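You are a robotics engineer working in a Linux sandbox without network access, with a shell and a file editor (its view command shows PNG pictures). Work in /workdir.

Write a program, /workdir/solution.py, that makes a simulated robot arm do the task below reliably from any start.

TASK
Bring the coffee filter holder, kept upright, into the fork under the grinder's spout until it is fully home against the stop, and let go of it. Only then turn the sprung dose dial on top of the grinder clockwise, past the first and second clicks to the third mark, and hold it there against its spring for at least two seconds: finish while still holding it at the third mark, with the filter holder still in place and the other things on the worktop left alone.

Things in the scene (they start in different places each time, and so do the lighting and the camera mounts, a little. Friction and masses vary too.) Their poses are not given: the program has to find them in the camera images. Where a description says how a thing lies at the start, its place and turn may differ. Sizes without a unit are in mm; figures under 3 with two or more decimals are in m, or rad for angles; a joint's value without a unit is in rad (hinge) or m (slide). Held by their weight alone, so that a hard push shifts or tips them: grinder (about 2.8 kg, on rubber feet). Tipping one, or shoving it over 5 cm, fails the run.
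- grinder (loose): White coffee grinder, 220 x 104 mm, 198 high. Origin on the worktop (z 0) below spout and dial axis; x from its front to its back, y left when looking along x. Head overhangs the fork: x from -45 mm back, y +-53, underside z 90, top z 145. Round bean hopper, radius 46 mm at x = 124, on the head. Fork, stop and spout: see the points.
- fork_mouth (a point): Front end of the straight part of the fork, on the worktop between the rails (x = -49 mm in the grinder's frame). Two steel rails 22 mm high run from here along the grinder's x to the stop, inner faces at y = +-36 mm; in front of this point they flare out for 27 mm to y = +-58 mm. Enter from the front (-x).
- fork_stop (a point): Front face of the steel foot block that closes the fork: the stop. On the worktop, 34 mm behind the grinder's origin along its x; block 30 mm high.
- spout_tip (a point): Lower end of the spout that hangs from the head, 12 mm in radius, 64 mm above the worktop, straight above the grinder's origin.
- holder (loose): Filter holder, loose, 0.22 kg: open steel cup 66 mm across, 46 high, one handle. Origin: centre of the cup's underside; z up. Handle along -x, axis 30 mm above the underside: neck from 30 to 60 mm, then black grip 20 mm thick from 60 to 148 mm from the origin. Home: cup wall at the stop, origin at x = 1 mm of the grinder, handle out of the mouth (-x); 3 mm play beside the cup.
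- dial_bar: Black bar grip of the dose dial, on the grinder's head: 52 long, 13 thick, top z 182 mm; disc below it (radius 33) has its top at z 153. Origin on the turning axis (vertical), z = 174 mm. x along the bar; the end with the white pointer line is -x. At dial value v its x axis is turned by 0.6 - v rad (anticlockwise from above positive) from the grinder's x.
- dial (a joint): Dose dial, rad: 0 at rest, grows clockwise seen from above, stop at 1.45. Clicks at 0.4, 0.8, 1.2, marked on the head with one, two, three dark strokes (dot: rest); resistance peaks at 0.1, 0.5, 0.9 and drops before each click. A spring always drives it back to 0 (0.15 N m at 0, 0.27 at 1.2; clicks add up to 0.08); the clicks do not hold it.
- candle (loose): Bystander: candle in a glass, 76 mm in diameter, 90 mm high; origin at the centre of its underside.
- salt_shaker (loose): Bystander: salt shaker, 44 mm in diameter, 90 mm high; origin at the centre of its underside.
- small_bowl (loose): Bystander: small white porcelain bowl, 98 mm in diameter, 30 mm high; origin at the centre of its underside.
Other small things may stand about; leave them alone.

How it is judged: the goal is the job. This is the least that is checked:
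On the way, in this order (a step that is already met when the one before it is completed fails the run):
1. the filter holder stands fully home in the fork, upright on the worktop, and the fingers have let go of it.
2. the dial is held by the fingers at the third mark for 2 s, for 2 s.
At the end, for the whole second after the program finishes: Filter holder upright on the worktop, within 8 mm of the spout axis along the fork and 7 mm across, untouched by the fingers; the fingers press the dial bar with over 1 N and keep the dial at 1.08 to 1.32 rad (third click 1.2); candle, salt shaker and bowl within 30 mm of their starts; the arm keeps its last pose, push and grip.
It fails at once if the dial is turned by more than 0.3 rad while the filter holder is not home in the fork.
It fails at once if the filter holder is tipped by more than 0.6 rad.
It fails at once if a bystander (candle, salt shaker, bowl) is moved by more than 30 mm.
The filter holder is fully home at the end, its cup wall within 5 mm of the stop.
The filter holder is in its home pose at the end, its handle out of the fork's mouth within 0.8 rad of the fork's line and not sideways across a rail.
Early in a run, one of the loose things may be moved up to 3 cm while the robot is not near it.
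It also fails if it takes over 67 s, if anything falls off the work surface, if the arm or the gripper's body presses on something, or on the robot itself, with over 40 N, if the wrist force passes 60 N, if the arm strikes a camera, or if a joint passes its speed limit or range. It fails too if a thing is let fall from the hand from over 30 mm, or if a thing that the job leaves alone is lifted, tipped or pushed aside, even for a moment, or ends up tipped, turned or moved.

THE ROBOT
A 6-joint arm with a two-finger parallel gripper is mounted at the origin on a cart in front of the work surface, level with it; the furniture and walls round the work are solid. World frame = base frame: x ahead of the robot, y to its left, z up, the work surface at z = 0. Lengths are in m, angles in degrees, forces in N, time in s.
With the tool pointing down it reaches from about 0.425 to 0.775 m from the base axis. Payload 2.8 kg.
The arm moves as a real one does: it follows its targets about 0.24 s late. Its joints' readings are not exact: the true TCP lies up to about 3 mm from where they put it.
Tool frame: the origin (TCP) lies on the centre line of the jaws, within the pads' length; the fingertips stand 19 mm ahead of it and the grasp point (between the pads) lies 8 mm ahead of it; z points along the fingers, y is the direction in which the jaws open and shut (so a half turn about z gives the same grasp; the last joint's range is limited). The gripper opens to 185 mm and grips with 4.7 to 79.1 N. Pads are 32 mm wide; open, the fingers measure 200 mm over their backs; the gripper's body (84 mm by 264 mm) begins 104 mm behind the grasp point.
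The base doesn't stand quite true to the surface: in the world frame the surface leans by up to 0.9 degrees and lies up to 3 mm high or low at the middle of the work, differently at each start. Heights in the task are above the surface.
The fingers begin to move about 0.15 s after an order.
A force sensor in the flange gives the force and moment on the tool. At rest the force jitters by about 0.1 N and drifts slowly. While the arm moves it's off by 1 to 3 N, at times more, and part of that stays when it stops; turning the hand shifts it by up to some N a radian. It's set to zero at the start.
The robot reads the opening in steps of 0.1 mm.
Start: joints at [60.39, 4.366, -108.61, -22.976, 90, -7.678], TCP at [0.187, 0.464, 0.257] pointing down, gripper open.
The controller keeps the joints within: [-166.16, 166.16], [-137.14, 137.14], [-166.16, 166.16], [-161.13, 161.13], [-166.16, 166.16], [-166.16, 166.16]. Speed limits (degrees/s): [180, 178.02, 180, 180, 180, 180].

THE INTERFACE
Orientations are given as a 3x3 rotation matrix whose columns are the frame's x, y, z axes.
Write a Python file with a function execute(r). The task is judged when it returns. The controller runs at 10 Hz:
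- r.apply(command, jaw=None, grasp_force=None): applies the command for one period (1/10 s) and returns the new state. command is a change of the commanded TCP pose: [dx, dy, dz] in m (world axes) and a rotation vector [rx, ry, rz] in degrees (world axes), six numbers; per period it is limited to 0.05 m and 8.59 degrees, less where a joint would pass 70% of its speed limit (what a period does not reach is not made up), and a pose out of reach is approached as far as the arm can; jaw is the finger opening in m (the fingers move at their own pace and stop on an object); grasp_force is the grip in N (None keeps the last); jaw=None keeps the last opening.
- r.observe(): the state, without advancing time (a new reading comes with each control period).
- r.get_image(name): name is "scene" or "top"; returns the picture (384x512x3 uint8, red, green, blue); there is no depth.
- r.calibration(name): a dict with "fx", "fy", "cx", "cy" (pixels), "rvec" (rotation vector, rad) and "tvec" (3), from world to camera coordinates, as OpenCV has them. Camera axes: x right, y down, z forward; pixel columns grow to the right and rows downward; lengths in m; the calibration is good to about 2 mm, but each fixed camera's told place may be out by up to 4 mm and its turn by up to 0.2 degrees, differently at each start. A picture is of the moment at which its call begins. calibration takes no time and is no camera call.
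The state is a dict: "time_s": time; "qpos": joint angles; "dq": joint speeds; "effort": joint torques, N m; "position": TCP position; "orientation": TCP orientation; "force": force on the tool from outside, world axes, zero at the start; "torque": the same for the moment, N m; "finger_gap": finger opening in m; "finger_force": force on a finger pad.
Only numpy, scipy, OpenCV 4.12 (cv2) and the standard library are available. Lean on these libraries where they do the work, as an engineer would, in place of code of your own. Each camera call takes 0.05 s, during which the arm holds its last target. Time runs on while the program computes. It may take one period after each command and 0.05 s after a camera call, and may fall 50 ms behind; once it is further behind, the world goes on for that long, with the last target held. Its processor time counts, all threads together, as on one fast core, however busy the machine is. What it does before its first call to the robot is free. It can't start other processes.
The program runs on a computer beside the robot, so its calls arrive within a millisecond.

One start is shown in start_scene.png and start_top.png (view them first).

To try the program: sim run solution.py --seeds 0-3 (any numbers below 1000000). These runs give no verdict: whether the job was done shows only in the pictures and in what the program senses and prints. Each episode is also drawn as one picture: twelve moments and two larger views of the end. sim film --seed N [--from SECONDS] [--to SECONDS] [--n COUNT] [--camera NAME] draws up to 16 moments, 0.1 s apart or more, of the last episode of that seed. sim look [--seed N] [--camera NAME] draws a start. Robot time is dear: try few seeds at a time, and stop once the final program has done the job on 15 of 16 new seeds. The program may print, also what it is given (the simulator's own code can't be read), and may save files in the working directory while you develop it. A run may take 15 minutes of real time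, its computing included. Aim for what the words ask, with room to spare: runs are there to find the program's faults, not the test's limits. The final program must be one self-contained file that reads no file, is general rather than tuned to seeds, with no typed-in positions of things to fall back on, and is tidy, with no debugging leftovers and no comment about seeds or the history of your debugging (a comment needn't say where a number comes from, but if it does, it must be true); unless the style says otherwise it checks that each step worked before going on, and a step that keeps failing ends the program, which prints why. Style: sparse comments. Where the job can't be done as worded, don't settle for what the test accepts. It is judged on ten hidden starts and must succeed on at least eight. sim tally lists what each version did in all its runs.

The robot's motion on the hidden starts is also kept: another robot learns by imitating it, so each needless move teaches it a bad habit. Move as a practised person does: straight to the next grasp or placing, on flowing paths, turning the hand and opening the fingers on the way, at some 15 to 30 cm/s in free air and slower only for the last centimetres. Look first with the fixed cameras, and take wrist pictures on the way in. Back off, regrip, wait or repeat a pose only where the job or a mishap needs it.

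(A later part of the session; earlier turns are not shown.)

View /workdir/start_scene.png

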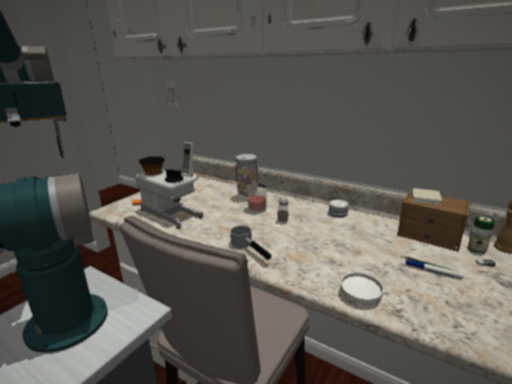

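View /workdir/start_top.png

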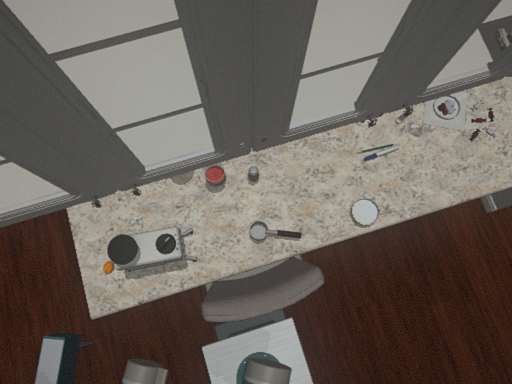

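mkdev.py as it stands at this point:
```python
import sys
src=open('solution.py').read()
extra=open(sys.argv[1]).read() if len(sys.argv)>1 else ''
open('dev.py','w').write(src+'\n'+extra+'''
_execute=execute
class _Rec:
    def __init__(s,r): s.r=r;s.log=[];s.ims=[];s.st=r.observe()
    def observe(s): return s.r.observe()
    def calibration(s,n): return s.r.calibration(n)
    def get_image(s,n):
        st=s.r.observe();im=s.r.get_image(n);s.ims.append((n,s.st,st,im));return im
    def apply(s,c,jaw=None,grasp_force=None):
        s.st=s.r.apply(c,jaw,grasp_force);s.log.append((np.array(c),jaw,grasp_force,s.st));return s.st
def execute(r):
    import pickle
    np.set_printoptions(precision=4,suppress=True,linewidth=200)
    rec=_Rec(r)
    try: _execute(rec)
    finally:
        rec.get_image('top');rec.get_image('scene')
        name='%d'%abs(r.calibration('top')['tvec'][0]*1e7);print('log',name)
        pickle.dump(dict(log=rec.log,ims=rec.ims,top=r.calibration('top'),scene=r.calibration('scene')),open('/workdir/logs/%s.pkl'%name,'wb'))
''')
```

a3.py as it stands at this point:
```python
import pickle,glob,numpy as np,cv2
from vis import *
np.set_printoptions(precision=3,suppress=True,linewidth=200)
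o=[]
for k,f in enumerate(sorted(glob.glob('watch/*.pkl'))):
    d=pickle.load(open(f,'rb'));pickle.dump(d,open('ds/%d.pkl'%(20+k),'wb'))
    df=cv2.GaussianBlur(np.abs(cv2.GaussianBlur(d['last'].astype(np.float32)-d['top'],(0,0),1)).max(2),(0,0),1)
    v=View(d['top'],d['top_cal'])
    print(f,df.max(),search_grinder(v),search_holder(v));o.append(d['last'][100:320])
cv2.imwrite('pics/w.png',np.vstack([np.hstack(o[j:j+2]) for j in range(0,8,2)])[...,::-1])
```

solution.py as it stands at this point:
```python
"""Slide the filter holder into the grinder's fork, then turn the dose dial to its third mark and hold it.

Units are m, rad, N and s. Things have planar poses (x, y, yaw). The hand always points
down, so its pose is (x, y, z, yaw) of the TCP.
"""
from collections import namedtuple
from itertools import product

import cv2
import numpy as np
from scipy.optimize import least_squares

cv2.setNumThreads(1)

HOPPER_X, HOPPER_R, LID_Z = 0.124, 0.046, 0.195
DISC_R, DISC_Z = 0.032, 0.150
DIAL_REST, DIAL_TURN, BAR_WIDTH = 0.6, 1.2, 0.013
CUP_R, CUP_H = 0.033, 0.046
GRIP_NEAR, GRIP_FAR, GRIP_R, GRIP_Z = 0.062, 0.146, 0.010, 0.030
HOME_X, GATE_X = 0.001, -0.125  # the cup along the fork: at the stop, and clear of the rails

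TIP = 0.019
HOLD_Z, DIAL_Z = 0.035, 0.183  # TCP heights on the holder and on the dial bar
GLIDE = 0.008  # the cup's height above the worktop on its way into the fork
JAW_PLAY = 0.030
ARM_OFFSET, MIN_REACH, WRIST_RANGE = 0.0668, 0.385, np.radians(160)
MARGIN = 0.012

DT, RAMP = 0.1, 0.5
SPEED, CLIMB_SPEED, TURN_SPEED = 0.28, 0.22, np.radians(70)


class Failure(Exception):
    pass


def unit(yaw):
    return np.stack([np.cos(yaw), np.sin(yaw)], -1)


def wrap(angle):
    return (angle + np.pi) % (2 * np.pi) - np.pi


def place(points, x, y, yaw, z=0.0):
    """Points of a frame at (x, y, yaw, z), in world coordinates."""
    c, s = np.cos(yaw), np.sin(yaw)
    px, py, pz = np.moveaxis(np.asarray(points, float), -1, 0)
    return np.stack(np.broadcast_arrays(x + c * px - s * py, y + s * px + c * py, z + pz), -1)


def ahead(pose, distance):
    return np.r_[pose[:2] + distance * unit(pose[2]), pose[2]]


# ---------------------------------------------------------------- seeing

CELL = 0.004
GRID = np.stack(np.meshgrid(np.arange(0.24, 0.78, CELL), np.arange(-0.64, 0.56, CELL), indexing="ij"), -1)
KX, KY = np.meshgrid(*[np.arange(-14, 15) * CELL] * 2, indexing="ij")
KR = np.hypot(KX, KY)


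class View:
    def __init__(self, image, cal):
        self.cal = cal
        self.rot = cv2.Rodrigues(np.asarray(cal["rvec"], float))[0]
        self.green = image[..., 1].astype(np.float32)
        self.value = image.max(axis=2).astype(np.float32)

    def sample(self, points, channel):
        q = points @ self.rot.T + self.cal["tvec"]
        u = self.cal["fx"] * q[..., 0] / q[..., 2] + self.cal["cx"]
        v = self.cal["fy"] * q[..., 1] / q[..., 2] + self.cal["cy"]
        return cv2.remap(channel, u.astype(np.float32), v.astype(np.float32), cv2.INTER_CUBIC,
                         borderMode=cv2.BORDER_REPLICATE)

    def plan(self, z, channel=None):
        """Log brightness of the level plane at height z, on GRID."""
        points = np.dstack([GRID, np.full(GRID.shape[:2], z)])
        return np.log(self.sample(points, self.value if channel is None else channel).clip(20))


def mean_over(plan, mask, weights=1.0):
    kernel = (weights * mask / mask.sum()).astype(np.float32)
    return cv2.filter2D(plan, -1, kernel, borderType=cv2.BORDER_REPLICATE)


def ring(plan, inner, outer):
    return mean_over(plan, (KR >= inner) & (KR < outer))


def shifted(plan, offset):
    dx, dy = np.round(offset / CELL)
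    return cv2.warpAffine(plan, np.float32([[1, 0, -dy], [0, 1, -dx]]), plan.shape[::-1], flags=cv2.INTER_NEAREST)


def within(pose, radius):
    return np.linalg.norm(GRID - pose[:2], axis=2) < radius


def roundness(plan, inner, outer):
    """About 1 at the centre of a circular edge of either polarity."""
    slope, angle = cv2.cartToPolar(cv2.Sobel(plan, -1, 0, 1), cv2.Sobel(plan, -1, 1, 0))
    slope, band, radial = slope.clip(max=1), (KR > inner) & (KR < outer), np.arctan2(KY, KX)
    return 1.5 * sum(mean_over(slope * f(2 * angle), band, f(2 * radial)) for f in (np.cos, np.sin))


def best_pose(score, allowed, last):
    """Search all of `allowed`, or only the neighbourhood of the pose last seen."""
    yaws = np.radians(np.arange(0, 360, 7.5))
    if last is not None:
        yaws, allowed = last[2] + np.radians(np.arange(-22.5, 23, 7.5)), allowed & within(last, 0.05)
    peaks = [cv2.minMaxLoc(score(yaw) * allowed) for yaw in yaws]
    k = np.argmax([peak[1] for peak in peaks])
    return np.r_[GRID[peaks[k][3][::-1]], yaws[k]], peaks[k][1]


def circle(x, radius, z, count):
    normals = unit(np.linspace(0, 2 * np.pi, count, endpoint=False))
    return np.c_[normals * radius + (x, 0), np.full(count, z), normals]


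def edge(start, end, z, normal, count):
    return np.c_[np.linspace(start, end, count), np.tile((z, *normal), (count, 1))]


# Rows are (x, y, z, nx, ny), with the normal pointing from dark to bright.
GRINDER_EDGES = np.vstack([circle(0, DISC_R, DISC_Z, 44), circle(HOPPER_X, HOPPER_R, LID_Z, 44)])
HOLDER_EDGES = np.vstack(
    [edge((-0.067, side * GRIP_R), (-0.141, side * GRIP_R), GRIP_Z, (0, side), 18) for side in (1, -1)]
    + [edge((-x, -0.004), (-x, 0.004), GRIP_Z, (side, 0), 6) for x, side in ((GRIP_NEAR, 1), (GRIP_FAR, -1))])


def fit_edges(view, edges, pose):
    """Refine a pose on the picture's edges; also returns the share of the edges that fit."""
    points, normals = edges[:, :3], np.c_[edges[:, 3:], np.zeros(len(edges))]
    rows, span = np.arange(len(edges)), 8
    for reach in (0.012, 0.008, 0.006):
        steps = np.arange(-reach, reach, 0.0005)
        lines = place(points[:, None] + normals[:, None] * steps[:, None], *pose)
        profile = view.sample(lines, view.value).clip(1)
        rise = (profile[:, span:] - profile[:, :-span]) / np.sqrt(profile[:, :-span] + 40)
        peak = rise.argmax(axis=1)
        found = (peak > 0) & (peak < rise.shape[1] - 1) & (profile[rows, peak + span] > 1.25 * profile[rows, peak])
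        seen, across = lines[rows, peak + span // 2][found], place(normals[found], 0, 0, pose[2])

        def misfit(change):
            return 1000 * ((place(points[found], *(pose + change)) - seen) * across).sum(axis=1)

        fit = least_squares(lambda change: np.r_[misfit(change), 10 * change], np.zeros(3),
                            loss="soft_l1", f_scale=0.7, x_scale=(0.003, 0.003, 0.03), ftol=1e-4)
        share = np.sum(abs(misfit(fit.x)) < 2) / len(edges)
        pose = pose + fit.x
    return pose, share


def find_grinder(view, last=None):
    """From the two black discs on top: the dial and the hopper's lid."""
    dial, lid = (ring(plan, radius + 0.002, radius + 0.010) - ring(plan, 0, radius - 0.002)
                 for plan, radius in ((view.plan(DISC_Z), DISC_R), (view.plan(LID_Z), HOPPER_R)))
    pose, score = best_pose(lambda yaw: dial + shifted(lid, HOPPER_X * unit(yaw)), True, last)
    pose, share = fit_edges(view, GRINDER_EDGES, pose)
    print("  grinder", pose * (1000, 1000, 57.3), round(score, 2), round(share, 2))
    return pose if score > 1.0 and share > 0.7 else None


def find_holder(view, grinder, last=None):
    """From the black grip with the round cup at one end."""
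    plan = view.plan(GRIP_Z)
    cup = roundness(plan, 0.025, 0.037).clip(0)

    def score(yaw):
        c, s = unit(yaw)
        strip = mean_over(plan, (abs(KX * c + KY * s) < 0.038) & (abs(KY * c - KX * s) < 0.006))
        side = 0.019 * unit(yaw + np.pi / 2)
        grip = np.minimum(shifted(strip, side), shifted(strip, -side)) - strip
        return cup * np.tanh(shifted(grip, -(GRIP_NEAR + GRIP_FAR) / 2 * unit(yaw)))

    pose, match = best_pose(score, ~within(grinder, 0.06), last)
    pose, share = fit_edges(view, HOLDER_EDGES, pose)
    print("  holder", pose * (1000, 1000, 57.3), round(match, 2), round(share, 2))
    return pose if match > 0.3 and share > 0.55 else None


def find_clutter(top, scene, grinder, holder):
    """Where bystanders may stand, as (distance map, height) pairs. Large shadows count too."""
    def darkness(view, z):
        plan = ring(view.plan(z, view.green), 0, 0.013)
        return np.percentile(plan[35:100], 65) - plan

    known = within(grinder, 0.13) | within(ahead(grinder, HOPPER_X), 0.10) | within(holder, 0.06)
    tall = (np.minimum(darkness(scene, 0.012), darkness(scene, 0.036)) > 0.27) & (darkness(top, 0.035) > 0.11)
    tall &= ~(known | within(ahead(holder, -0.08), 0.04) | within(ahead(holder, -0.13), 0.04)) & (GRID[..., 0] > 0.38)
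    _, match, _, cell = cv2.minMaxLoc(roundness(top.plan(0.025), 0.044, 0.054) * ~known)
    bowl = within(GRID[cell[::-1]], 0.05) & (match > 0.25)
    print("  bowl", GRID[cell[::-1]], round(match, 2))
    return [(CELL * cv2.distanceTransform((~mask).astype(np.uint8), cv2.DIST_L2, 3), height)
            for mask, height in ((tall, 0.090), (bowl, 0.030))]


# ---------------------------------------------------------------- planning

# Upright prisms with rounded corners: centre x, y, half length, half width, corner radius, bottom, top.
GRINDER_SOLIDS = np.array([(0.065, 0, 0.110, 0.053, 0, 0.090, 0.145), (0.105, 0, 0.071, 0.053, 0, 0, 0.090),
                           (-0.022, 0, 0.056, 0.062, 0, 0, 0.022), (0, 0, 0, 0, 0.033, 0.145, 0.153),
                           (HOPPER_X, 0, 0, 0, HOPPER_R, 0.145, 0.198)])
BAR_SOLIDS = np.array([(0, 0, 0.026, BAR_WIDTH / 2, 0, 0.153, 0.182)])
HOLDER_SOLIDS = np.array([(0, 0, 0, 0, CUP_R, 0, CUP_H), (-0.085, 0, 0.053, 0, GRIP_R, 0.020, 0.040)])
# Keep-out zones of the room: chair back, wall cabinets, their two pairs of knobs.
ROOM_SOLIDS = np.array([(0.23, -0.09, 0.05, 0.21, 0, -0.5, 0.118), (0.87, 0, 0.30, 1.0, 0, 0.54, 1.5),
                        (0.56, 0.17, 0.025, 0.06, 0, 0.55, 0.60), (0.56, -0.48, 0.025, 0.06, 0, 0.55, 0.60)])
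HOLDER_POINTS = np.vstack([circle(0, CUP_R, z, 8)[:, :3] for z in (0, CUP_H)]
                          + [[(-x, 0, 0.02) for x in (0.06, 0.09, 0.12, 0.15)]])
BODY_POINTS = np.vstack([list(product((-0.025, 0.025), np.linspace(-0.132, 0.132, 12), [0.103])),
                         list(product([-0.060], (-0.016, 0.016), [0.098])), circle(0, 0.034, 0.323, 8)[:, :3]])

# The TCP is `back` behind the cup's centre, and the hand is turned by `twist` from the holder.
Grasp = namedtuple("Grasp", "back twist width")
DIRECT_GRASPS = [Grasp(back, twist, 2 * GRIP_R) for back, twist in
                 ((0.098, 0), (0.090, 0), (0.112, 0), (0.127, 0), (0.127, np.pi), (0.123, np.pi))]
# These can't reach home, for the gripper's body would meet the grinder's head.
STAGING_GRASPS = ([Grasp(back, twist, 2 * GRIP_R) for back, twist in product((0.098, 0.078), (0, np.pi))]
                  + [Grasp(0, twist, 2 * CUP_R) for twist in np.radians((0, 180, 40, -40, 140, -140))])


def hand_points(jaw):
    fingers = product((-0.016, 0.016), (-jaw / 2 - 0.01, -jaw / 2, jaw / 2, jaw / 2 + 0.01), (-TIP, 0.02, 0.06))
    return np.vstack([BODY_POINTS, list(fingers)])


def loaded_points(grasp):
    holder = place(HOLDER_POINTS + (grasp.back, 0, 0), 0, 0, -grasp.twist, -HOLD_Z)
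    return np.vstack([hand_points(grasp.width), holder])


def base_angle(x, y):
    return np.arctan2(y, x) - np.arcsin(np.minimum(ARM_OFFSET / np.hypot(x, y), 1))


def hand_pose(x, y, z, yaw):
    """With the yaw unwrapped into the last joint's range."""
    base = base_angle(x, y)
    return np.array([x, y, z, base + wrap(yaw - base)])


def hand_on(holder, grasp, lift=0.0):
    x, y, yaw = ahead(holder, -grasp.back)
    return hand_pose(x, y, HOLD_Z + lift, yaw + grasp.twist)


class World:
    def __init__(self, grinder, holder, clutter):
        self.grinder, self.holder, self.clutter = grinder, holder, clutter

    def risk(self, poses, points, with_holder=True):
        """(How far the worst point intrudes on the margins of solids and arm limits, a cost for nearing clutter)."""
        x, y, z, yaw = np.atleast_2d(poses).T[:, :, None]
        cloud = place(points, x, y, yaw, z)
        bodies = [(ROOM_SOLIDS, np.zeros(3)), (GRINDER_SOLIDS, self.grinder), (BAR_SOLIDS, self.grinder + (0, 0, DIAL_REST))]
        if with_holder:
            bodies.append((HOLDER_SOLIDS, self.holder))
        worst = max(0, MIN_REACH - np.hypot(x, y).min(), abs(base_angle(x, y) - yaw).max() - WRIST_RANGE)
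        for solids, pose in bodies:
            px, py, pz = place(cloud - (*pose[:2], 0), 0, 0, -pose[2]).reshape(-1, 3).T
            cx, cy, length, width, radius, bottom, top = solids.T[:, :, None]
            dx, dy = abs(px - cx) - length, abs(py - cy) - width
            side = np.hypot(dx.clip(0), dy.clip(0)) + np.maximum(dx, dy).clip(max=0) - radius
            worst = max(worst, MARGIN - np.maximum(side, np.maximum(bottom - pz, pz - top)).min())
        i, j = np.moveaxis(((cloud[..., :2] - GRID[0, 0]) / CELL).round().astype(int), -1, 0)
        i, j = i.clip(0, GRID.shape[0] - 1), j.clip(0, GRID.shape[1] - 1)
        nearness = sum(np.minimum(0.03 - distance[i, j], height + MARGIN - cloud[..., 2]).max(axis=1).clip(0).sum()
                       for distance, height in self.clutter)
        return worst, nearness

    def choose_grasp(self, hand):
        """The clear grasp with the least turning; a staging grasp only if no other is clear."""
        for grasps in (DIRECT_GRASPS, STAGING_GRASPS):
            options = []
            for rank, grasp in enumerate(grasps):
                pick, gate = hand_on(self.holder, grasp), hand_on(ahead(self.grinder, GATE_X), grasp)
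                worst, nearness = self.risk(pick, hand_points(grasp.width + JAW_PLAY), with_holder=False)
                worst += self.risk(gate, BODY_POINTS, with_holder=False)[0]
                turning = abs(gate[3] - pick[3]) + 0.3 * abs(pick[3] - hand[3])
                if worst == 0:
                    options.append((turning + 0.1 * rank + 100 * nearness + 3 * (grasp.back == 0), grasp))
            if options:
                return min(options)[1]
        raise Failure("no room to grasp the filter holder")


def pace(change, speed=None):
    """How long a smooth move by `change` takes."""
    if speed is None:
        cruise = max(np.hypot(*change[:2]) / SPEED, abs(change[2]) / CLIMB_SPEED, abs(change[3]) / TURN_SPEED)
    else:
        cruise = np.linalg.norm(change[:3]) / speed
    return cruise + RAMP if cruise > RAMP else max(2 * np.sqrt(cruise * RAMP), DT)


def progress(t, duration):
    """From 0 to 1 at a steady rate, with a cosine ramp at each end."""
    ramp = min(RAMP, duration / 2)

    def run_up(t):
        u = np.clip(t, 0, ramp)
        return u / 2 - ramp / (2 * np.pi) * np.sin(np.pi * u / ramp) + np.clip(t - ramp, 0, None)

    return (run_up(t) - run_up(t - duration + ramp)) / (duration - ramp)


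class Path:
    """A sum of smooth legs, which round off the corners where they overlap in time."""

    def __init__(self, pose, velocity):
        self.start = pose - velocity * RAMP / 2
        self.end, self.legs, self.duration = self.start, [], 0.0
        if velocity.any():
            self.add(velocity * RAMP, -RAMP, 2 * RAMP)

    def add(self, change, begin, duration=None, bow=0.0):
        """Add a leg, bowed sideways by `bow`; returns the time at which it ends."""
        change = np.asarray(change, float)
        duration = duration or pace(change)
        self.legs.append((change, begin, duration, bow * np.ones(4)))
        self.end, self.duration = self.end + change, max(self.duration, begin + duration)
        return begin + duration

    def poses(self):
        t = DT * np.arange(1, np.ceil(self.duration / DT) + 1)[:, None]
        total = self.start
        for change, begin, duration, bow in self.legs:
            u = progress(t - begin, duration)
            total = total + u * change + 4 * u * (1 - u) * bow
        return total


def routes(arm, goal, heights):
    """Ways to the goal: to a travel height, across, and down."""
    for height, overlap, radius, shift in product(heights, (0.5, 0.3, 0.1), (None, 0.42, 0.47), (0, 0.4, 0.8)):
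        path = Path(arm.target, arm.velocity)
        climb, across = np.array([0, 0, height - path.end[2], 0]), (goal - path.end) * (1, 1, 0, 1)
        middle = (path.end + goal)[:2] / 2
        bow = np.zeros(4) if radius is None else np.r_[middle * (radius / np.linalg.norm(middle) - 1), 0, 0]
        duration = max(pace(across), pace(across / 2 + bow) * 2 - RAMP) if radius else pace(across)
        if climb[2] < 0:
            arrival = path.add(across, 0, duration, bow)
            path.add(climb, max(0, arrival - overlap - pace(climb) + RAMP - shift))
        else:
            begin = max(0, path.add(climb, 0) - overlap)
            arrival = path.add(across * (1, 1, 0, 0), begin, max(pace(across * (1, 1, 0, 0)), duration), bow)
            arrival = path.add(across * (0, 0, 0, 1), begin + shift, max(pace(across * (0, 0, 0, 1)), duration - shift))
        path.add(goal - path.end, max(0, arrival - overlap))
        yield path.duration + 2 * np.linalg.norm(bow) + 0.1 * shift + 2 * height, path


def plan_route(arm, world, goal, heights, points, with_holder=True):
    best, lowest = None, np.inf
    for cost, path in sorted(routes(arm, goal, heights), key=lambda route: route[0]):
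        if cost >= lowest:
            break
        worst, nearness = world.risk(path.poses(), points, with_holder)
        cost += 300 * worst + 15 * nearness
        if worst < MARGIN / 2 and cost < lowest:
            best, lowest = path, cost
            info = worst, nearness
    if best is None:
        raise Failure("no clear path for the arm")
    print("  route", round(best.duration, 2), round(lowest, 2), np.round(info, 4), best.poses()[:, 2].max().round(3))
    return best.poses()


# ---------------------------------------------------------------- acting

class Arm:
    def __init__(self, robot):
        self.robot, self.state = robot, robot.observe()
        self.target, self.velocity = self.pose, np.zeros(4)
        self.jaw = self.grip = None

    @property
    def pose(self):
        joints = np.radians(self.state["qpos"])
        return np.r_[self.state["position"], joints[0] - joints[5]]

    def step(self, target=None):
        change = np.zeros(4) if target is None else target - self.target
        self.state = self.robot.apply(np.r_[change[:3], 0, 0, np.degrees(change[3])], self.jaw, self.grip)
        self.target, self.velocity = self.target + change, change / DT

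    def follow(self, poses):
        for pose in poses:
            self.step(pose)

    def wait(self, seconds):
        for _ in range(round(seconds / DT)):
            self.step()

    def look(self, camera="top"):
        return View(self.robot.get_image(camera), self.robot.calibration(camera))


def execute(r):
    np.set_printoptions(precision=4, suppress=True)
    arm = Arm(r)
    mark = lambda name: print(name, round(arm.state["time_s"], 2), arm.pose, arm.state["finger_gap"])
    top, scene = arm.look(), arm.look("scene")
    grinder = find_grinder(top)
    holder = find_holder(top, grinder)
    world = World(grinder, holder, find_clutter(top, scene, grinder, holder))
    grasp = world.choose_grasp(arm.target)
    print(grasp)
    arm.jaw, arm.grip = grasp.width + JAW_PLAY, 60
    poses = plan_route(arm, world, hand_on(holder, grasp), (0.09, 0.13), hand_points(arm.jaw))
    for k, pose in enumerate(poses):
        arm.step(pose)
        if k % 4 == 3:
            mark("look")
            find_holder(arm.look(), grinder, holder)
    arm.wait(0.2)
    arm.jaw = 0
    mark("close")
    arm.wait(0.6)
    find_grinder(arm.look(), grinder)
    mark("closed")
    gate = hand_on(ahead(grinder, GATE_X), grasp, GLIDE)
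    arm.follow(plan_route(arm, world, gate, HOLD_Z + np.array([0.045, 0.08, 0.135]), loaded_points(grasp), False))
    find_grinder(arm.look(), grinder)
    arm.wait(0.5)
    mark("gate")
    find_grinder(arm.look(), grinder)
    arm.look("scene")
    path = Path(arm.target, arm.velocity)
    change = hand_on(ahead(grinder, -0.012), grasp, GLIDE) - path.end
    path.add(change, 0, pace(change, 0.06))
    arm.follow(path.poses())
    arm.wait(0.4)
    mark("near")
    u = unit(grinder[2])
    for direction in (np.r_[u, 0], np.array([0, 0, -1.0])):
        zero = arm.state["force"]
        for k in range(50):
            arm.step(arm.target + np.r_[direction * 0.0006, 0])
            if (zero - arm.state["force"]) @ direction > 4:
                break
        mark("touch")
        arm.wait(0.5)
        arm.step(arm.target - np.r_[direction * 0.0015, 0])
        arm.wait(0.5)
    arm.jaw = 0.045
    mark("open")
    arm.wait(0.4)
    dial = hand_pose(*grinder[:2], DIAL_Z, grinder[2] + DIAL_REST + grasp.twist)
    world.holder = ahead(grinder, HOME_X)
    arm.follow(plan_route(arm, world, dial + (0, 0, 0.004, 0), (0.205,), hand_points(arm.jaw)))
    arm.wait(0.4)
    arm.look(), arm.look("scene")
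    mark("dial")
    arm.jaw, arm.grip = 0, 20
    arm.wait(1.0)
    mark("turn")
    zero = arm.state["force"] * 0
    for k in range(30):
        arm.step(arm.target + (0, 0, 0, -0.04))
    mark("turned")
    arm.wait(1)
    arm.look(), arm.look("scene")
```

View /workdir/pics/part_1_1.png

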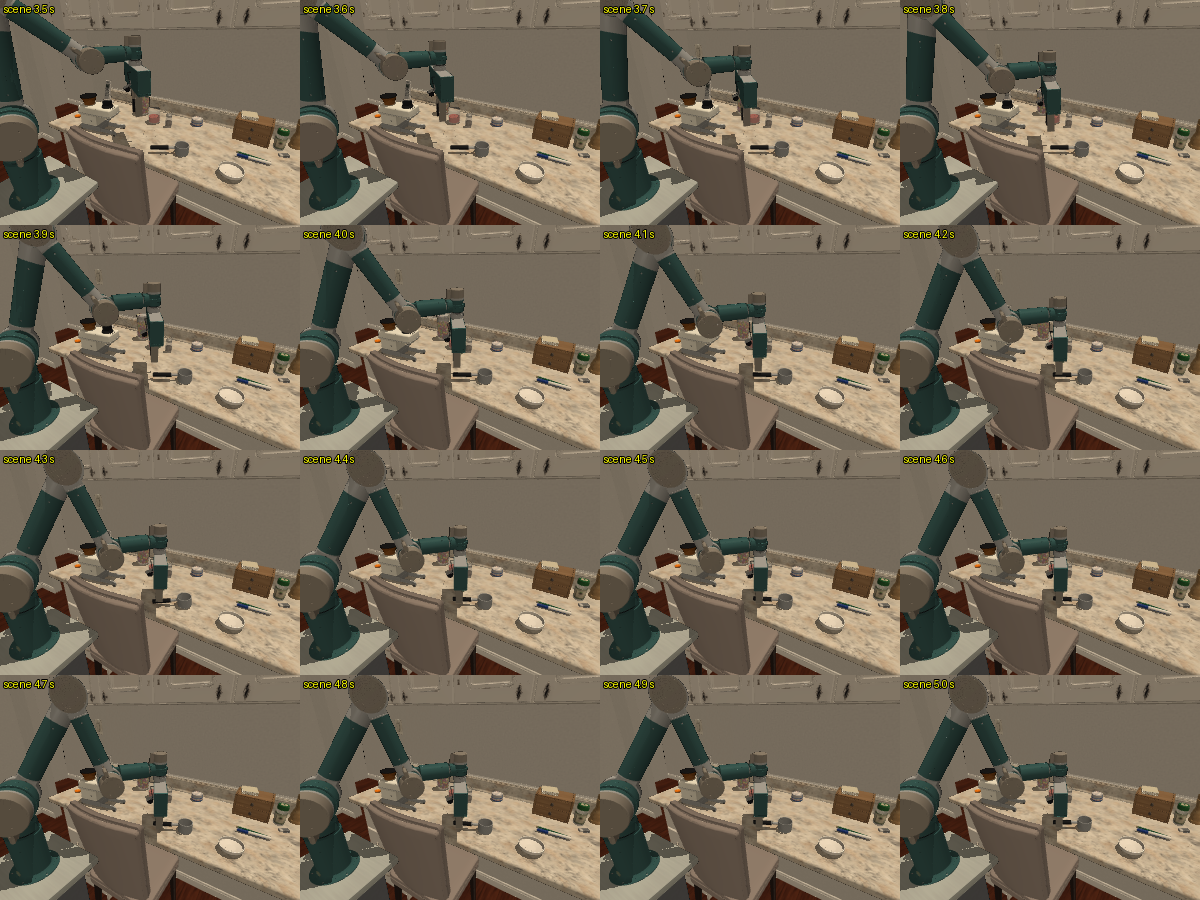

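```bash
cd /workdir; cat > a6.py <<'E'
import pickle,numpy as np
from solution import *
import solution
np.set_printoptions(precision=1,suppress=True,linewidth=200)
def plate(w,l,z):
  return np.vstack([edge((side*w, end*0.055), (side*w, end*0.118), z, (-side, 0), 10) for side, end in product((1,-1),(1,-1))]+[edge((-0.015,end*l),(0.015,end*l),z,(0,-end),8) for end in (1,-1)])
d=pickle.load(open('logs/1372923.pkl','rb'))
A=[]
for n,s0,s,im in d['ims']:
    if n!='top' or s['time_s']<1.5: continue
    v=View(im,d['top']);p=np.r_[s['position'][:2],np.radians(s['qpos'][0]-s['qpos'][5])]
    E=plate(.020,.125,.207+s['position'][2])
    q,sh=fit_edges(v,E,p);print(round(s['time_s'],2),(q-p)*[1e3,1e3,57.3],round(sh,2))
    X,Y=np.meshgrid(np.arange(-.05,.05,.0005),np.arange(-.16,.16,.0005))
    a=v.sample(place(np.dstack([X,Y,X*0+E[0,2]]),*q),im.astype(np.float32))
    for e in E: cv2.circle(a,(int((e[0]+.05)/.0005),int((e[1]+.16)/.0005)),1,(255,0,0))
    A.append(a)
cv2.imwrite('pics/w.png',np.hstack(A)[...,::-1].clip(0,255).astype(np.uint8))
import io,contextlib
for z in (0.015,0.025,0.035):
  er=[]
  for i in range(1,28):
    d=pickle.load(open('ds/%d.pkl'%i,'rb'));v=View(d['top'],d['top_cal'])
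    with contextlib.redirect_stdout(io.StringIO()): g=find_grinder(v);h=find_holder(v,g)
    m=roundness(v.plan(z),0.025,0.037)*within(h,0.04);w=(m-0.7*m.max()).clip(0)
    er.append((GRID*w[...,None]).sum((0,1))/w.sum()-h[:2])
  er=np.array(er)*1e3;print(z,er.mean(0),er.std(0),abs(er).max(0))
E
python3 a6.py
```

View /workdir/pics/w.png

```text
1.6 [-7.9  2.  -0.3] 0.59
2.05 [-8.4  3.6 -0.4] 0.55
2.5 [-8.2  5.2 -0.3] 0.62
2.95 [-6.7  6.5 -0.3] 0.57
3.4 [-2.   4.5 -0.1] 0.61
3.85 [-2.2  4.5 -0.4] 0.55
4.3 [-1.6  3.9 -0.4] 0.52
5.15 [-1.9  3.9 -0.3] 0.46
8.2 [-2.   3.4 -0.4] 0.41
8.75 [-2.1  0.7 -2.4] 0.38
21.15 [-2.5  3.9 -0.3] 0.46
0.015 [0.2 0.3] [3.1 4. ] [ 6.7 10.6]
0.025 [-1.   1.6] [2.9 3.8] [ 7.  10.8]
0.035 [-2.1  3.1] [2.8 3.6] [ 7.6 11.4]
```

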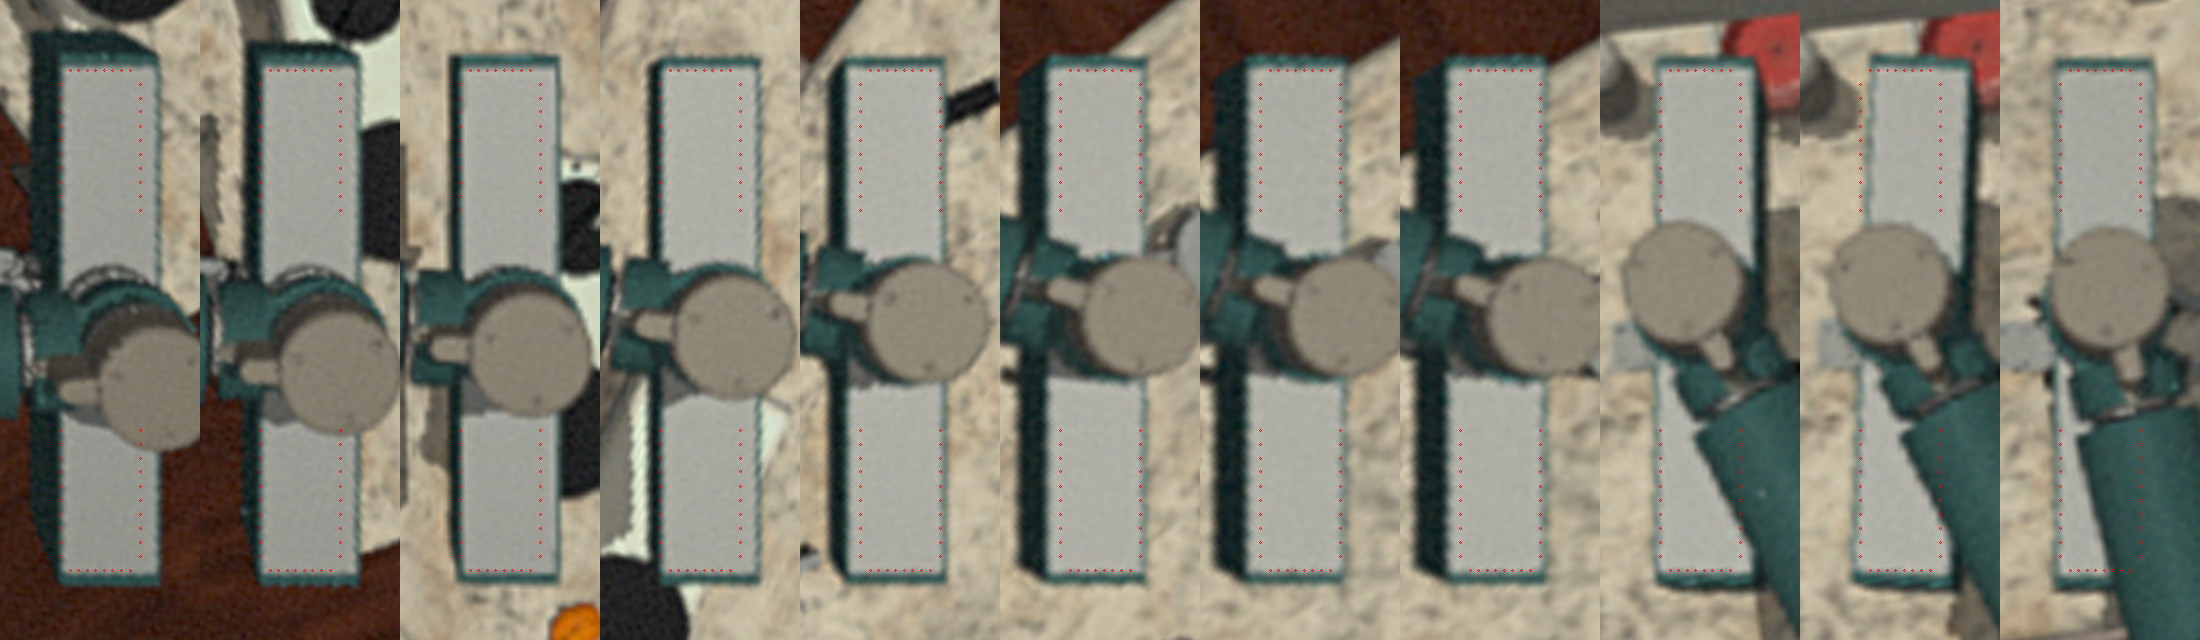

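```bash
cd /workdir; python3 - <<'E'
s=open('solution.py').read()
def rep(a,b):
    global s
    assert s.count(a)==1,a
    s=s.replace(a,b)
s=s[:s.index('# ---------------------------------------------------------------- acting')]
rep('''JAW_PLAY = 0.030
''','''WIDE_PLAY, NARROW_PLAY = 0.072, 0.028  # how much wider than the grasped part the fingers open
PLATE_Z, SENSOR_Z = 0.207, 0.230  # above the TCP: the gripper's white top plate, the force sensor
''')
rep('np.radians(70)','np.radians(78)')
rep('''    def __init__(self, image, cal):
        self.cal = cal
        self.rot = cv2.Rodrigues(np.asarray(cal["rvec"], float))[0]
''','''    def __init__(self, image, cal, offset=(0.0, 0.0)):
        self.cal, self.offset = cal, np.r_[offset, 0]
        self.rot = cv2.Rodrigues(np.asarray(cal["rvec"], float))[0]
''')
rep('q = points @ self.rot.T','q = (points + self.offset) @ self.rot.T')
rep('''(GRIP_FAR, -1))])

''','''(GRIP_FAR, -1))])
PLATE_EDGES = np.vstack(
    [edge((side * 0.0235, end * 0.06), (side * 0.0235, end * 0.12), PLATE_Z, (-side, 0), 10)
     for side, end in product((1, -1), (1, -1))]
    + [edge((-0.017, end * 0.127), (0.017, end * 0.127), PLATE_Z, (0, -end), 10) for end in (1, -1)])

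''')
rep('def fit_edges(view, edges, pose):','def fit_edges(view, edges, pose, yaw_stiffness=10):')
rep('np.r_[misfit(change), 10 * change], np.zeros(3),\n                            loss="soft_l1", f_scale=0.7,','np.r_[misfit(change), change * (10, 10, yaw_stiffness)], np.zeros(3),\n                            loss="soft_l1", f_scale=0.7,')
rep('''    pose, share = fit_edges(view, HOLDER_EDGES, pose)
''','''    under_head = np.linalg.norm(place(HOLDER_EDGES[:, :3], *pose)[:, :2] - grinder[:2], axis=1) < 0.07
    pose, share = fit_edges(view, HOLDER_EDGES[~under_head], pose)
''')
rep('''def find_clutter(''','''class Tracker:
    """Follows shifts of the holder in the scene camera, which still sees it when the hand is above it."""
    STEP, REACH = 0.002, 22

    def __init__(self, view, holder):
        x, y = np.meshgrid(np.arange(-0.21, 0.10, self.STEP), np.arange(-0.10, 0.10, self.STEP), indexing="ij")
        self.yaw, self.points = holder[2], place(np.dstack([x, y, np.full(x.shape, GRIP_Z)]), *holder)
        outline = (np.hypot(x, y) < 0.048) | ((abs(x + 0.08) < 0.078) & (abs(y) < 0.022))
        inner = slice(self.REACH, -self.REACH)
        self.template = (self.edges(view) * outline[..., None])[inner, inner]
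        self.cell = np.array([self.REACH, self.REACH])

    def edges(self, view):
        patch = cv2.GaussianBlur(np.log(view.sample(self.points, view.value).clip(20)), (0, 0), 1)
        return np.tanh(np.dstack([cv2.Sobel(patch, -1, 0, 1), cv2.Sobel(patch, -1, 1, 0)]) / 2)

    def shift(self, view):
        """How far the holder has moved since the last call, or None."""
        match = cv2.matchTemplate(self.edges(view), self.template, cv2.TM_CCORR) / np.sum(self.template ** 2)
        cell = np.array(np.unravel_index(match.argmax(), match.shape))
        change = (cell - self.cell) * self.STEP
        print("  track", change, round(match.max(), 2), round(match[tuple(self.cell)], 2))
        if np.linalg.norm(change) < 0.005 or match.max() < max(0.4, 1.1 * match[tuple(self.cell)]):
            return None
        self.cell = cell
        return place((*change, 0), 0, 0, self.yaw)


def find_clutter(''')
rep('''                           (-0.022, 0, 0.056, 0.062, 0, 0, 0.022), (0, 0, 0, 0, 0.033, 0.145, 0.153),
                           (HOPPER_X, 0, 0, 0, HOPPER_R, 0.145, 0.198)])''','''                           (-0.022, 0.051, 0.056, 0.015, 0, 0, 0.022), (-0.022, -0.051, 0.056, 0.015, 0, 0, 0.022),
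                           (0, 0, 0, 0, 0.033, 0.145, 0.153), (HOPPER_X, 0, 0, 0, HOPPER_R, 0.145, 0.198)])''')
rep('''((0.098, 0), (0.090, 0), (0.112, 0), (0.127, 0), (0.127, np.pi), (0.123, np.pi))]''','''((0.104, 0), (0.090, 0), (0.116, 0), (0.127, 0), (0.127, np.pi), (0.122, np.pi))]''')
rep('''class World:
    def __init__(self, grinder, holder, clutter):
        self.grinder, self.holder, self.clutter = grinder, holder, clutter
''','''class World:
    def __init__(self, grinder, holder, clutter):
        self.grinder, self.holder, self.clutter = grinder, holder, clutter

    def gate(self, grasp):
        """The hand's pose with the cup hovering in front of the fork."""
        return hand_on(ahead(self.grinder, min(GATE_X, grasp.back - 0.2)), grasp, GLIDE)
''')
rep('''hand_on(self.holder, grasp), hand_on(ahead(self.grinder, GATE_X), grasp)
                worst, nearness = self.risk(pick, hand_points(grasp.width + JAW_PLAY), with_holder=False)''','''hand_on(self.holder, grasp), self.gate(grasp)
                worst, nearness = self.risk(pick, hand_points(grasp.width + NARROW_PLAY), with_holder=False)''')
rep('''def plan_route(arm, world, goal, heights, points, with_holder=True):
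    best, lowest = None, np.inf
''','''def plan_route(arm, world, goal, heights, points, with_holder=True):
    """The quickest route that stays clear, as one pose per control period."""
    best, lowest = None, np.inf
    given = world.risk([arm.target, goal], points, with_holder)[0]
''')
rep('if worst < MARGIN / 2 and cost < lowest:','if worst < max(given + 0.001, MARGIN / 2) and cost < lowest:')
s+='''# ---------------------------------------------------------------- acting

class Arm:
    def __init__(self, robot):
        self.robot, self.state = robot, robot.observe()
        self.target, self.velocity = self.pose, np.zeros(4)
        self.start = self.target
        self.jaw = self.grip = None
        self.camera_offset = np.zeros(2)

    @property
    def pose(self):
        joints = np.radians(self.state["qpos"])
        return np.r_[self.state["position"], joints[0] - joints[5]]

    @property
    def load(self):
        """The force at the TCP; its level part comes from the moments, which are much less noisy."""
        mx, my, _ = self.state["torque"]
        return np.array([-my / SENSOR_Z, mx / SENSOR_Z, self.state["force"][2]])

    def step(self, target=None):
        change = np.zeros(4) if target is None else target - self.target
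        change[3] = np.clip(change[3], -0.149, 0.149)
        self.state = self.robot.apply(np.r_[change[:3], 0, 0, np.degrees(change[3])], self.jaw, self.grip)
        self.target, self.velocity = self.target + change, change / DT

    def follow(self, poses):
        for pose in poses:
            self.step(pose)

    def wait(self, seconds):
        for _ in range(round(seconds / DT)):
            self.step()

    def look(self, camera):
        offset = self.camera_offset if camera == "top" else (0, 0)
        return View(self.robot.get_image(camera), self.robot.calibration(camera), offset)


def mark(arm, name):
    print(name, round(arm.state["time_s"], 2), arm.pose, arm.state["finger_gap"])


def survey(arm):
    for _ in range(3):
        top, scene = arm.look("top"), arm.look("scene")
        grinder = find_grinder(top)
        holder = None if grinder is None else find_holder(top, grinder)
        if holder is not None:
            return World(grinder, holder, find_clutter(top, scene, grinder, holder)), Tracker(scene, holder)
    raise Failure("can't find the " + ("grinder" if grinder is None else "filter holder"))


def glance(arm, world):
    """Line the top camera up with the arm by the gripper's top plate, and see whether the grinder has moved."""
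    x, y, z, yaw = arm.pose
    view = arm.look("top")
    plate, share = fit_edges(view, PLATE_EDGES + (0, 0, z, 0, 0), np.array([x, y, yaw]), yaw_stiffness=3000)
    error = plate[:2] - (x, y)
    print("  plate", (error + arm.camera_offset) * 1000, round(share, 2), round(arm.state["time_s"], 2))
    if share > 0.45 and np.linalg.norm(error) < 0.014:
        arm.camera_offset = arm.camera_offset + error
        view.offset = np.r_[arm.camera_offset, 0]
        world.grinder, world.holder = world.grinder - (*error, 0), world.holder - (*error, 0)
    grinder = find_grinder(view, world.grinder)
    if grinder is not None:
        world.grinder = grinder
    return view


def bend(poses, change):
    """The same route, easing over to an end that differs by `change`."""
    duration = min(len(poses) * DT, 1.0)
    return poses + progress(DT * np.arange(1, len(poses) + 1), duration)[:, None] * change


def plan_reach(arm, world, heights, play):
    grasp = world.choose_grasp(arm.target)
    goal = hand_on(world.holder, grasp)
    if any(world.risk(goal, hand_points(grasp.width + play))):
        play = NARROW_PLAY
    arm.jaw = grasp.width + play
    print(grasp, play)
    return grasp, plan_route(arm, world, goal, heights, hand_points(arm.jaw))


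def pick(arm, world, tracker):
    """Reach for the holder and close on it. Returns the grasp, or None for a miss."""
    heights = (0.09, 0.13)
    if tracker is None:
        grasp, poses = plan_reach(arm, world, (HOLD_Z, 0.08) + heights, NARROW_PLAY)
    else:
        grasp, poses = plan_reach(arm, world, heights, WIDE_PLAY)
    lined_up = tracker is None
    while len(poses):
        arm.step(poses[0])
        poses = poses[1:]
        if not lined_up and len(poses) <= 16:
            glance(arm, world)
            poses, lined_up = bend(poses, hand_on(world.holder, grasp) - poses[-1]), True
        elif tracker is not None and len(poses) in (11, 4, 0):
            shift = tracker.shift(arm.look("scene"))
            if shift is not None:
                world.holder = world.holder + shift
                grasp, poses = plan_reach(arm, world, (arm.target[2],) + heights, WIDE_PLAY)
    mark(arm, "close")
    arm.jaw, arm.grip = 0.0, 60
    for _ in range(12):
        arm.step()
        if arm.state["finger_force"] > 30 or arm.state["finger_gap"] < grasp.width / 2:
            break
    mark(arm, "closed")
    return grasp if holding(arm, grasp.width) else None


def holding(arm, width):
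    return abs(arm.state["finger_gap"] - width) < 0.004 and arm.state["finger_force"] > 5


def carry(arm, world, grasp):
    """Bring the holder to the front of the fork. Returns, still moving, the grasp as it is seen there, or None."""
    heights = HOLD_Z + np.array([0.045, 0.06, 0.09, 0.135])
    poses = plan_route(arm, world, world.gate(grasp), heights, loaded_points(grasp), with_holder=False)
    arm.follow(poses[:-2])
    x, y, z, yaw = arm.pose
    view = glance(arm, world)
    if not holding(arm, grasp.width):
        return None
    if grasp.back > 0:
        hand = np.array([x, y, yaw - grasp.twist])
        cup = roundness(view.plan(z - HOLD_Z + 0.018), 0.025, 0.037) * within(ahead(hand, grasp.back), 0.04)
        weights = (cup - 0.7 * cup.max()).clip(0)
        seen = (np.average(GRID, axis=(0, 1), weights=weights) - hand[:2]) @ unit(hand[2])
        print("  cup", round(seen, 4), grasp.back, round(cup.max(), 2), (np.average(GRID, axis=(0, 1), weights=weights) - hand[:2]) @ unit(hand[2] + np.pi / 2))
        if cup.max() > 0.55 and abs(seen - grasp.back) > 0.012:
            return grasp._replace(back=seen)
    return grasp


def set_down(arm, hanging):
    """Lower the holder until the worktop takes its weight."""
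    for _ in range(20):
        if arm.load[2] - hanging > 3.5:
            return True
        arm.step(arm.target - (0, 0, 0.0015, 0))
    return False


def release(arm, world, grasp):
    x, y, _, yaw = arm.pose
    world.holder = ahead(np.array([x, y, yaw - grasp.twist]), grasp.back)
    arm.jaw = grasp.width + NARROW_PLAY
    arm.step()
    glance(arm, world)
    arm.wait(0.2)
    if arm.state["finger_force"] > 1:
        raise Failure("the fingers don't let go of the filter holder")


def insert(arm, world, grasp):
    """Glide into the fork, then feel for the stop and the worktop together. True if the cup stands home."""
    forward = np.r_[unit(world.grinder[2]), 0, 0]
    sideways = np.r_[unit(world.grinder[2] + np.pi / 2), 0, 0]
    home = hand_on(ahead(world.grinder, HOME_X), grasp, GLIDE)
    path = Path(arm.target, arm.velocity)
    change = home - path.end
    travel = change @ forward
    path.add(change - travel * forward, 0, RAMP)
    glide = (travel - 0.012) * forward
    arrival = path.add(glide, 0.1, pace(glide, 0.12))
    path.add(0.030 * forward, arrival - 0.8, pace(0.030 * forward, 0.012))
    poses = path.poses()

    free, give = [], np.zeros(4)
    stopped = landed = None
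    for k in range(len(poses) + 20):
        remaining = (home - arm.pose) @ forward
        load = arm.load - np.median(free, axis=0) if len(free) > 2 else np.zeros(3)
        if remaining > 0.06 or len(free) <= 2:
            free.append(arm.load)
        if stopped is None and -load @ forward[:3] > 3:
            stopped = arm.pose + 0.0008 * forward
            mark(arm, "stop %.4f" % remaining)
            if remaining > 0.012:
                return False
        if landed is None and remaining < 0.012:
            if load[2] > 3.5:
                landed = arm.pose[2] - 0.0015
                mark(arm, "land")
            give[2] -= 0.0014
        if stopped is not None and landed is not None:
            break
        if remaining < 0.06 and abs(load @ sideways[:3]) > 1.5:
            give += np.clip(0.0001 * load @ sideways[:3], -0.001, 0.001) * sideways
        target = poses[min(k, len(poses) - 1)] + give
        if stopped is not None:
            target += ((stopped - target) @ forward) * forward
        if landed is not None:
            target[2] = landed
        if give[2] < -0.024:
            return False
        arm.step(target)
    else:
        return False
    target = arm.target + ((stopped - arm.target) @ forward) * forward
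    arm.step(np.r_[target[:2], landed, target[3]])
    return holding(arm, grasp.width)


def back_out(arm, world, grasp):
    path = Path(arm.target, np.zeros(4))
    change = world.gate(grasp) - path.end
    path.add(change * (0, 0, 1, 0), 0)
    path.add(change * (1, 1, 0, 1), 0, pace(change, 0.12))
    arm.follow(path.poses())
    glance(arm, world)


def load_holder(arm):
    world, tracker = survey(arm)
    for _ in range(4):
        picked = pick(arm, world, tracker)
        grasp = picked and carry(arm, world, picked)
        mark(arm, "gate")
        if grasp is None:
            arm.jaw = arm.state["finger_gap"] + 0.05
            arm.wait(0.4)
            arm.follow(plan_route(arm, world, arm.start, (arm.start[2],), hand_points(arm.jaw), with_holder=False))
            arm.wait(0.3)
            world, tracker = survey(arm)
            continue
        home = hand_on(ahead(world.grinder, HOME_X), grasp)
        if picked in DIRECT_GRASPS and world.risk(home, BODY_POINTS, with_holder=False)[0] < MARGIN / 2:
            for _ in range(3):
                if insert(arm, world, grasp):
                    release(arm, world, grasp)
                    gap = (world.grinder - world.holder)[:2] @ unit(world.grinder[2]) + HOME_X
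                    print("gap", gap)
                    return world
                back_out(arm, world, grasp)
            raise Failure("the filter holder doesn't go home in the fork")
        path = Path(arm.target, arm.velocity)
        path.add(world.gate(grasp) - path.end, 0, RAMP)
        arm.follow(path.poses())
        if not set_down(arm, arm.load[2]):
            raise Failure("the filter holder doesn't meet the worktop")
        arm.step(arm.pose * (0, 0, 1, 0) + arm.target * (1, 1, 0, 1) - (0, 0, 0.0015, 0))
        release(arm, world, grasp)
        tracker = None
    raise Failure("can't get a grip on the filter holder that takes it into the fork")


def comply(arm, free, turn=0.0):
    """One period on the dial, yielding to level forces so that the grinder isn't shoved."""
    load = (arm.load - free)[:2]
    size = np.linalg.norm(load)
    give = load / max(size, 1e-6) * np.clip(0.00007 * (size - 1.5), 0, 0.001)
    arm.step(arm.target + np.r_[give, 0, turn])


def turn_dial(arm, world):
    for _ in range(3):
        x, y, yaw = world.grinder
        bar = yaw + DIAL_REST
        goal = np.array([x, y, DIAL_Z, bar + np.pi * np.round((arm.target[3] - bar) / np.pi)])
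        arm.jaw = BAR_WIDTH + NARROW_PLAY + 0.007
        arm.follow(plan_route(arm, world, goal, (0.216, 0.209), hand_points(arm.jaw)))
        mark(arm, "dial")
        arm.step()
        view = arm.look("top")
        seen = fit_edges(view, HOLDER_EDGES, world.holder)
        print("  home", place(np.r_[seen[0][:2] - world.grinder[:2], 0], 0, 0, -world.grinder[2]) * 1000, wrap(seen[0][2] - world.grinder[2]), seen[1])
        arm.jaw, arm.grip = 0.0, 25
        arm.wait(0.2)
        free = arm.load
        for _ in range(8):
            comply(arm, free)
            if arm.state["finger_force"] > 12:
                break
        if holding(arm, BAR_WIDTH):
            duration = DIAL_TURN / np.radians(50) + RAMP
            start, moment = arm.pose[3], arm.state["torque"][2]
            mark(arm, "turn")
            for turn in np.diff(progress(np.arange(0, duration + DT, DT), duration)):
                comply(arm, free, -DIAL_TURN * turn)
            mark(arm, "turned")
            for _ in range(30):
                comply(arm, free)
            print("end", start - arm.pose[3], arm.state["torque"][2] - moment, arm.state["finger_gap"], arm.load - free)
            return
    raise Failure("can't hold the dial at its third mark")


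def execute(r):
    arm = Arm(r)
    try:
        turn_dial(arm, load_holder(arm))
    except Failure as reason:
        print("Stopped:", reason)
'''
open('solution.py','w').write(s)
E
python3 mkdev.py; sim run dev.py --seeds 1,3
```

```text
seed 1: ran (19.05 s, 0.2 s of it while the program computed)
  peaks (forces smoothed over 0.04 s; joint_speed as a share of its limit): {'wrist_N': 26.85, 'joint_speed': 0.39}
  printed:
      grinder [479.5473  92.6071  98.7025] 3.33 0.99
      holder [ 484.3588 -354.3526  300.7587] 0.98 0.98
      bowl [ 0.452 -0.58 ] 1.07
    Grasp(back=0.104, twist=0, width=0.02) 0.072
      route 3.54 3.91 [0. 0.] 0.257
      plate [-4.5603  4.9312] 0.88 2.3
      grinder [483.7029  87.5307  99.0222] 2.07 0.53
      track [0. 0.] 1.0 1.0
      track [0. 0.] 1.01 1.01
      track [0. 0.] 0.71 0.71
    close 4.05 [ 0.4362 -0.269   0.0465 -1.0313] 0.092008
    closed 4.7 [ 0.4361 -0.2695  0.0361 -1.0345] 0.019186
      route 2.74 2.9 [0. 0.] 0.08
      plate [-2.0736  6.3838] 0.67 7.3
      grinder [481.5848  86.179   98.6963] 3.28 0.99
      cup 0.1135 0.104 0.92 0.00418797811183004
    gate 7.3 [ 0.5122 -0.146   0.0695  1.589 ] 0.019186
    stop 0.0018 9.45 [ 0.4982 -0.0173  0.0414  1.7219] 0.019186
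    land 9.85 [ 0.498  -0.0173  0.036   1.7205] 0.019186
      plate [-4.2552  8.0605] 0.55 10.05
      grinder [483.9977  84.5712  98.7752] 3.37 0.98
    gap 0.0018909295662632173
      route 1.81 3.45 [0.004 0.   ] 0.216
    dial 12.2 [0.4843 0.08   0.192  2.2939] 0.048018
      home [ 0.2904 -0.6763  0.    ] -0.009618331561008997 1.0
    turn 12.75 [0.4845 0.0851 0.1842 2.3237] 0.012932
    turned 14.65 [0.4827 0.0848 0.1841 1.1721] 0.012932
    end 1.195496444134796 0.2430256950754165 0.012932 [4.4356 0.1846 8.6305]
    log 1372923
seed 3: ran (19.55 s, 0.2 s of it while the program computed)
  peaks (forces smoothed over 0.04 s; joint_speed as a share of its limit): {'wrist_N': 16.2, 'joint_speed': 0.46}
  printed:
      grinder [508.8491 191.766   91.0607] 2.4 0.95
      holder [ 400.3379 -240.7826  251.6773] 0.91 0.98
      bowl [ 0.456 -0.568] 0.94
    Grasp(back=0.127, twist=3.141592653589793, width=0.02) 0.072
      route 2.98 3.29 [0. 0.] 0.257
      plate [-1.7655 -1.8685] 0.92 1.7
      grinder [510.5142 193.8122  91.0946] 1.86 0.8
      track [0. 0.] 1.0 1.0
      track [0. 0.] 0.91 0.91
      track [0. 0.] 0.9 0.9
    close 3.45 [ 0.443  -0.1167  0.0502  1.2486] 0.092008
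    closed 4.1 [ 0.4425 -0.118   0.0362  1.2508] 0.019186
      route 3.75 4.09 [0. 0.] 0.17
      plate [ 0.2595 -0.9467] 0.63 7.7
      grinder [508.5915 192.7376  91.094 ] 2.37 0.95
      cup 0.1296 0.127 1.08 0.0008835029952604768
    gate 7.7 [ 0.5157 -0.0609  0.077  -1.5516] 0.019186
    stop 0.0004 9.95 [ 0.5123  0.0664  0.0384 -1.552 ] 0.019186
    land 9.95 [ 0.5123  0.0664  0.0384 -1.552 ] 0.019186
      plate [-0.4665 -2.806 ] 0.58 10.15
      grinder [509.2894 194.5977  91.1163] 2.32 0.97
    gap 0.00042417285766758973
      route 2.22 2.95 [0.001 0.   ] 0.216
    dial 12.7 [ 0.5098  0.1938  0.1906 -0.9573] 0.048018
      home [1.2136 0.9721 0.    ] -0.00467191541838563 0.9583333333333334
    turn 13.25 [ 0.5098  0.1952  0.1842 -0.9516] 0.012932
    turned 15.15 [ 0.5111  0.1953  0.184  -2.1055] 0.012932
    end 1.1960219619846693 0.39466760519111077 0.012932 [ 0.5043  1.0412 14.0198]
    log 1315403
seed 1 drawn, picture: /workdir/pics/film_32_1.png
seed 3 drawn, picture: /workdir/pics/film_32_3.png
2 run
```

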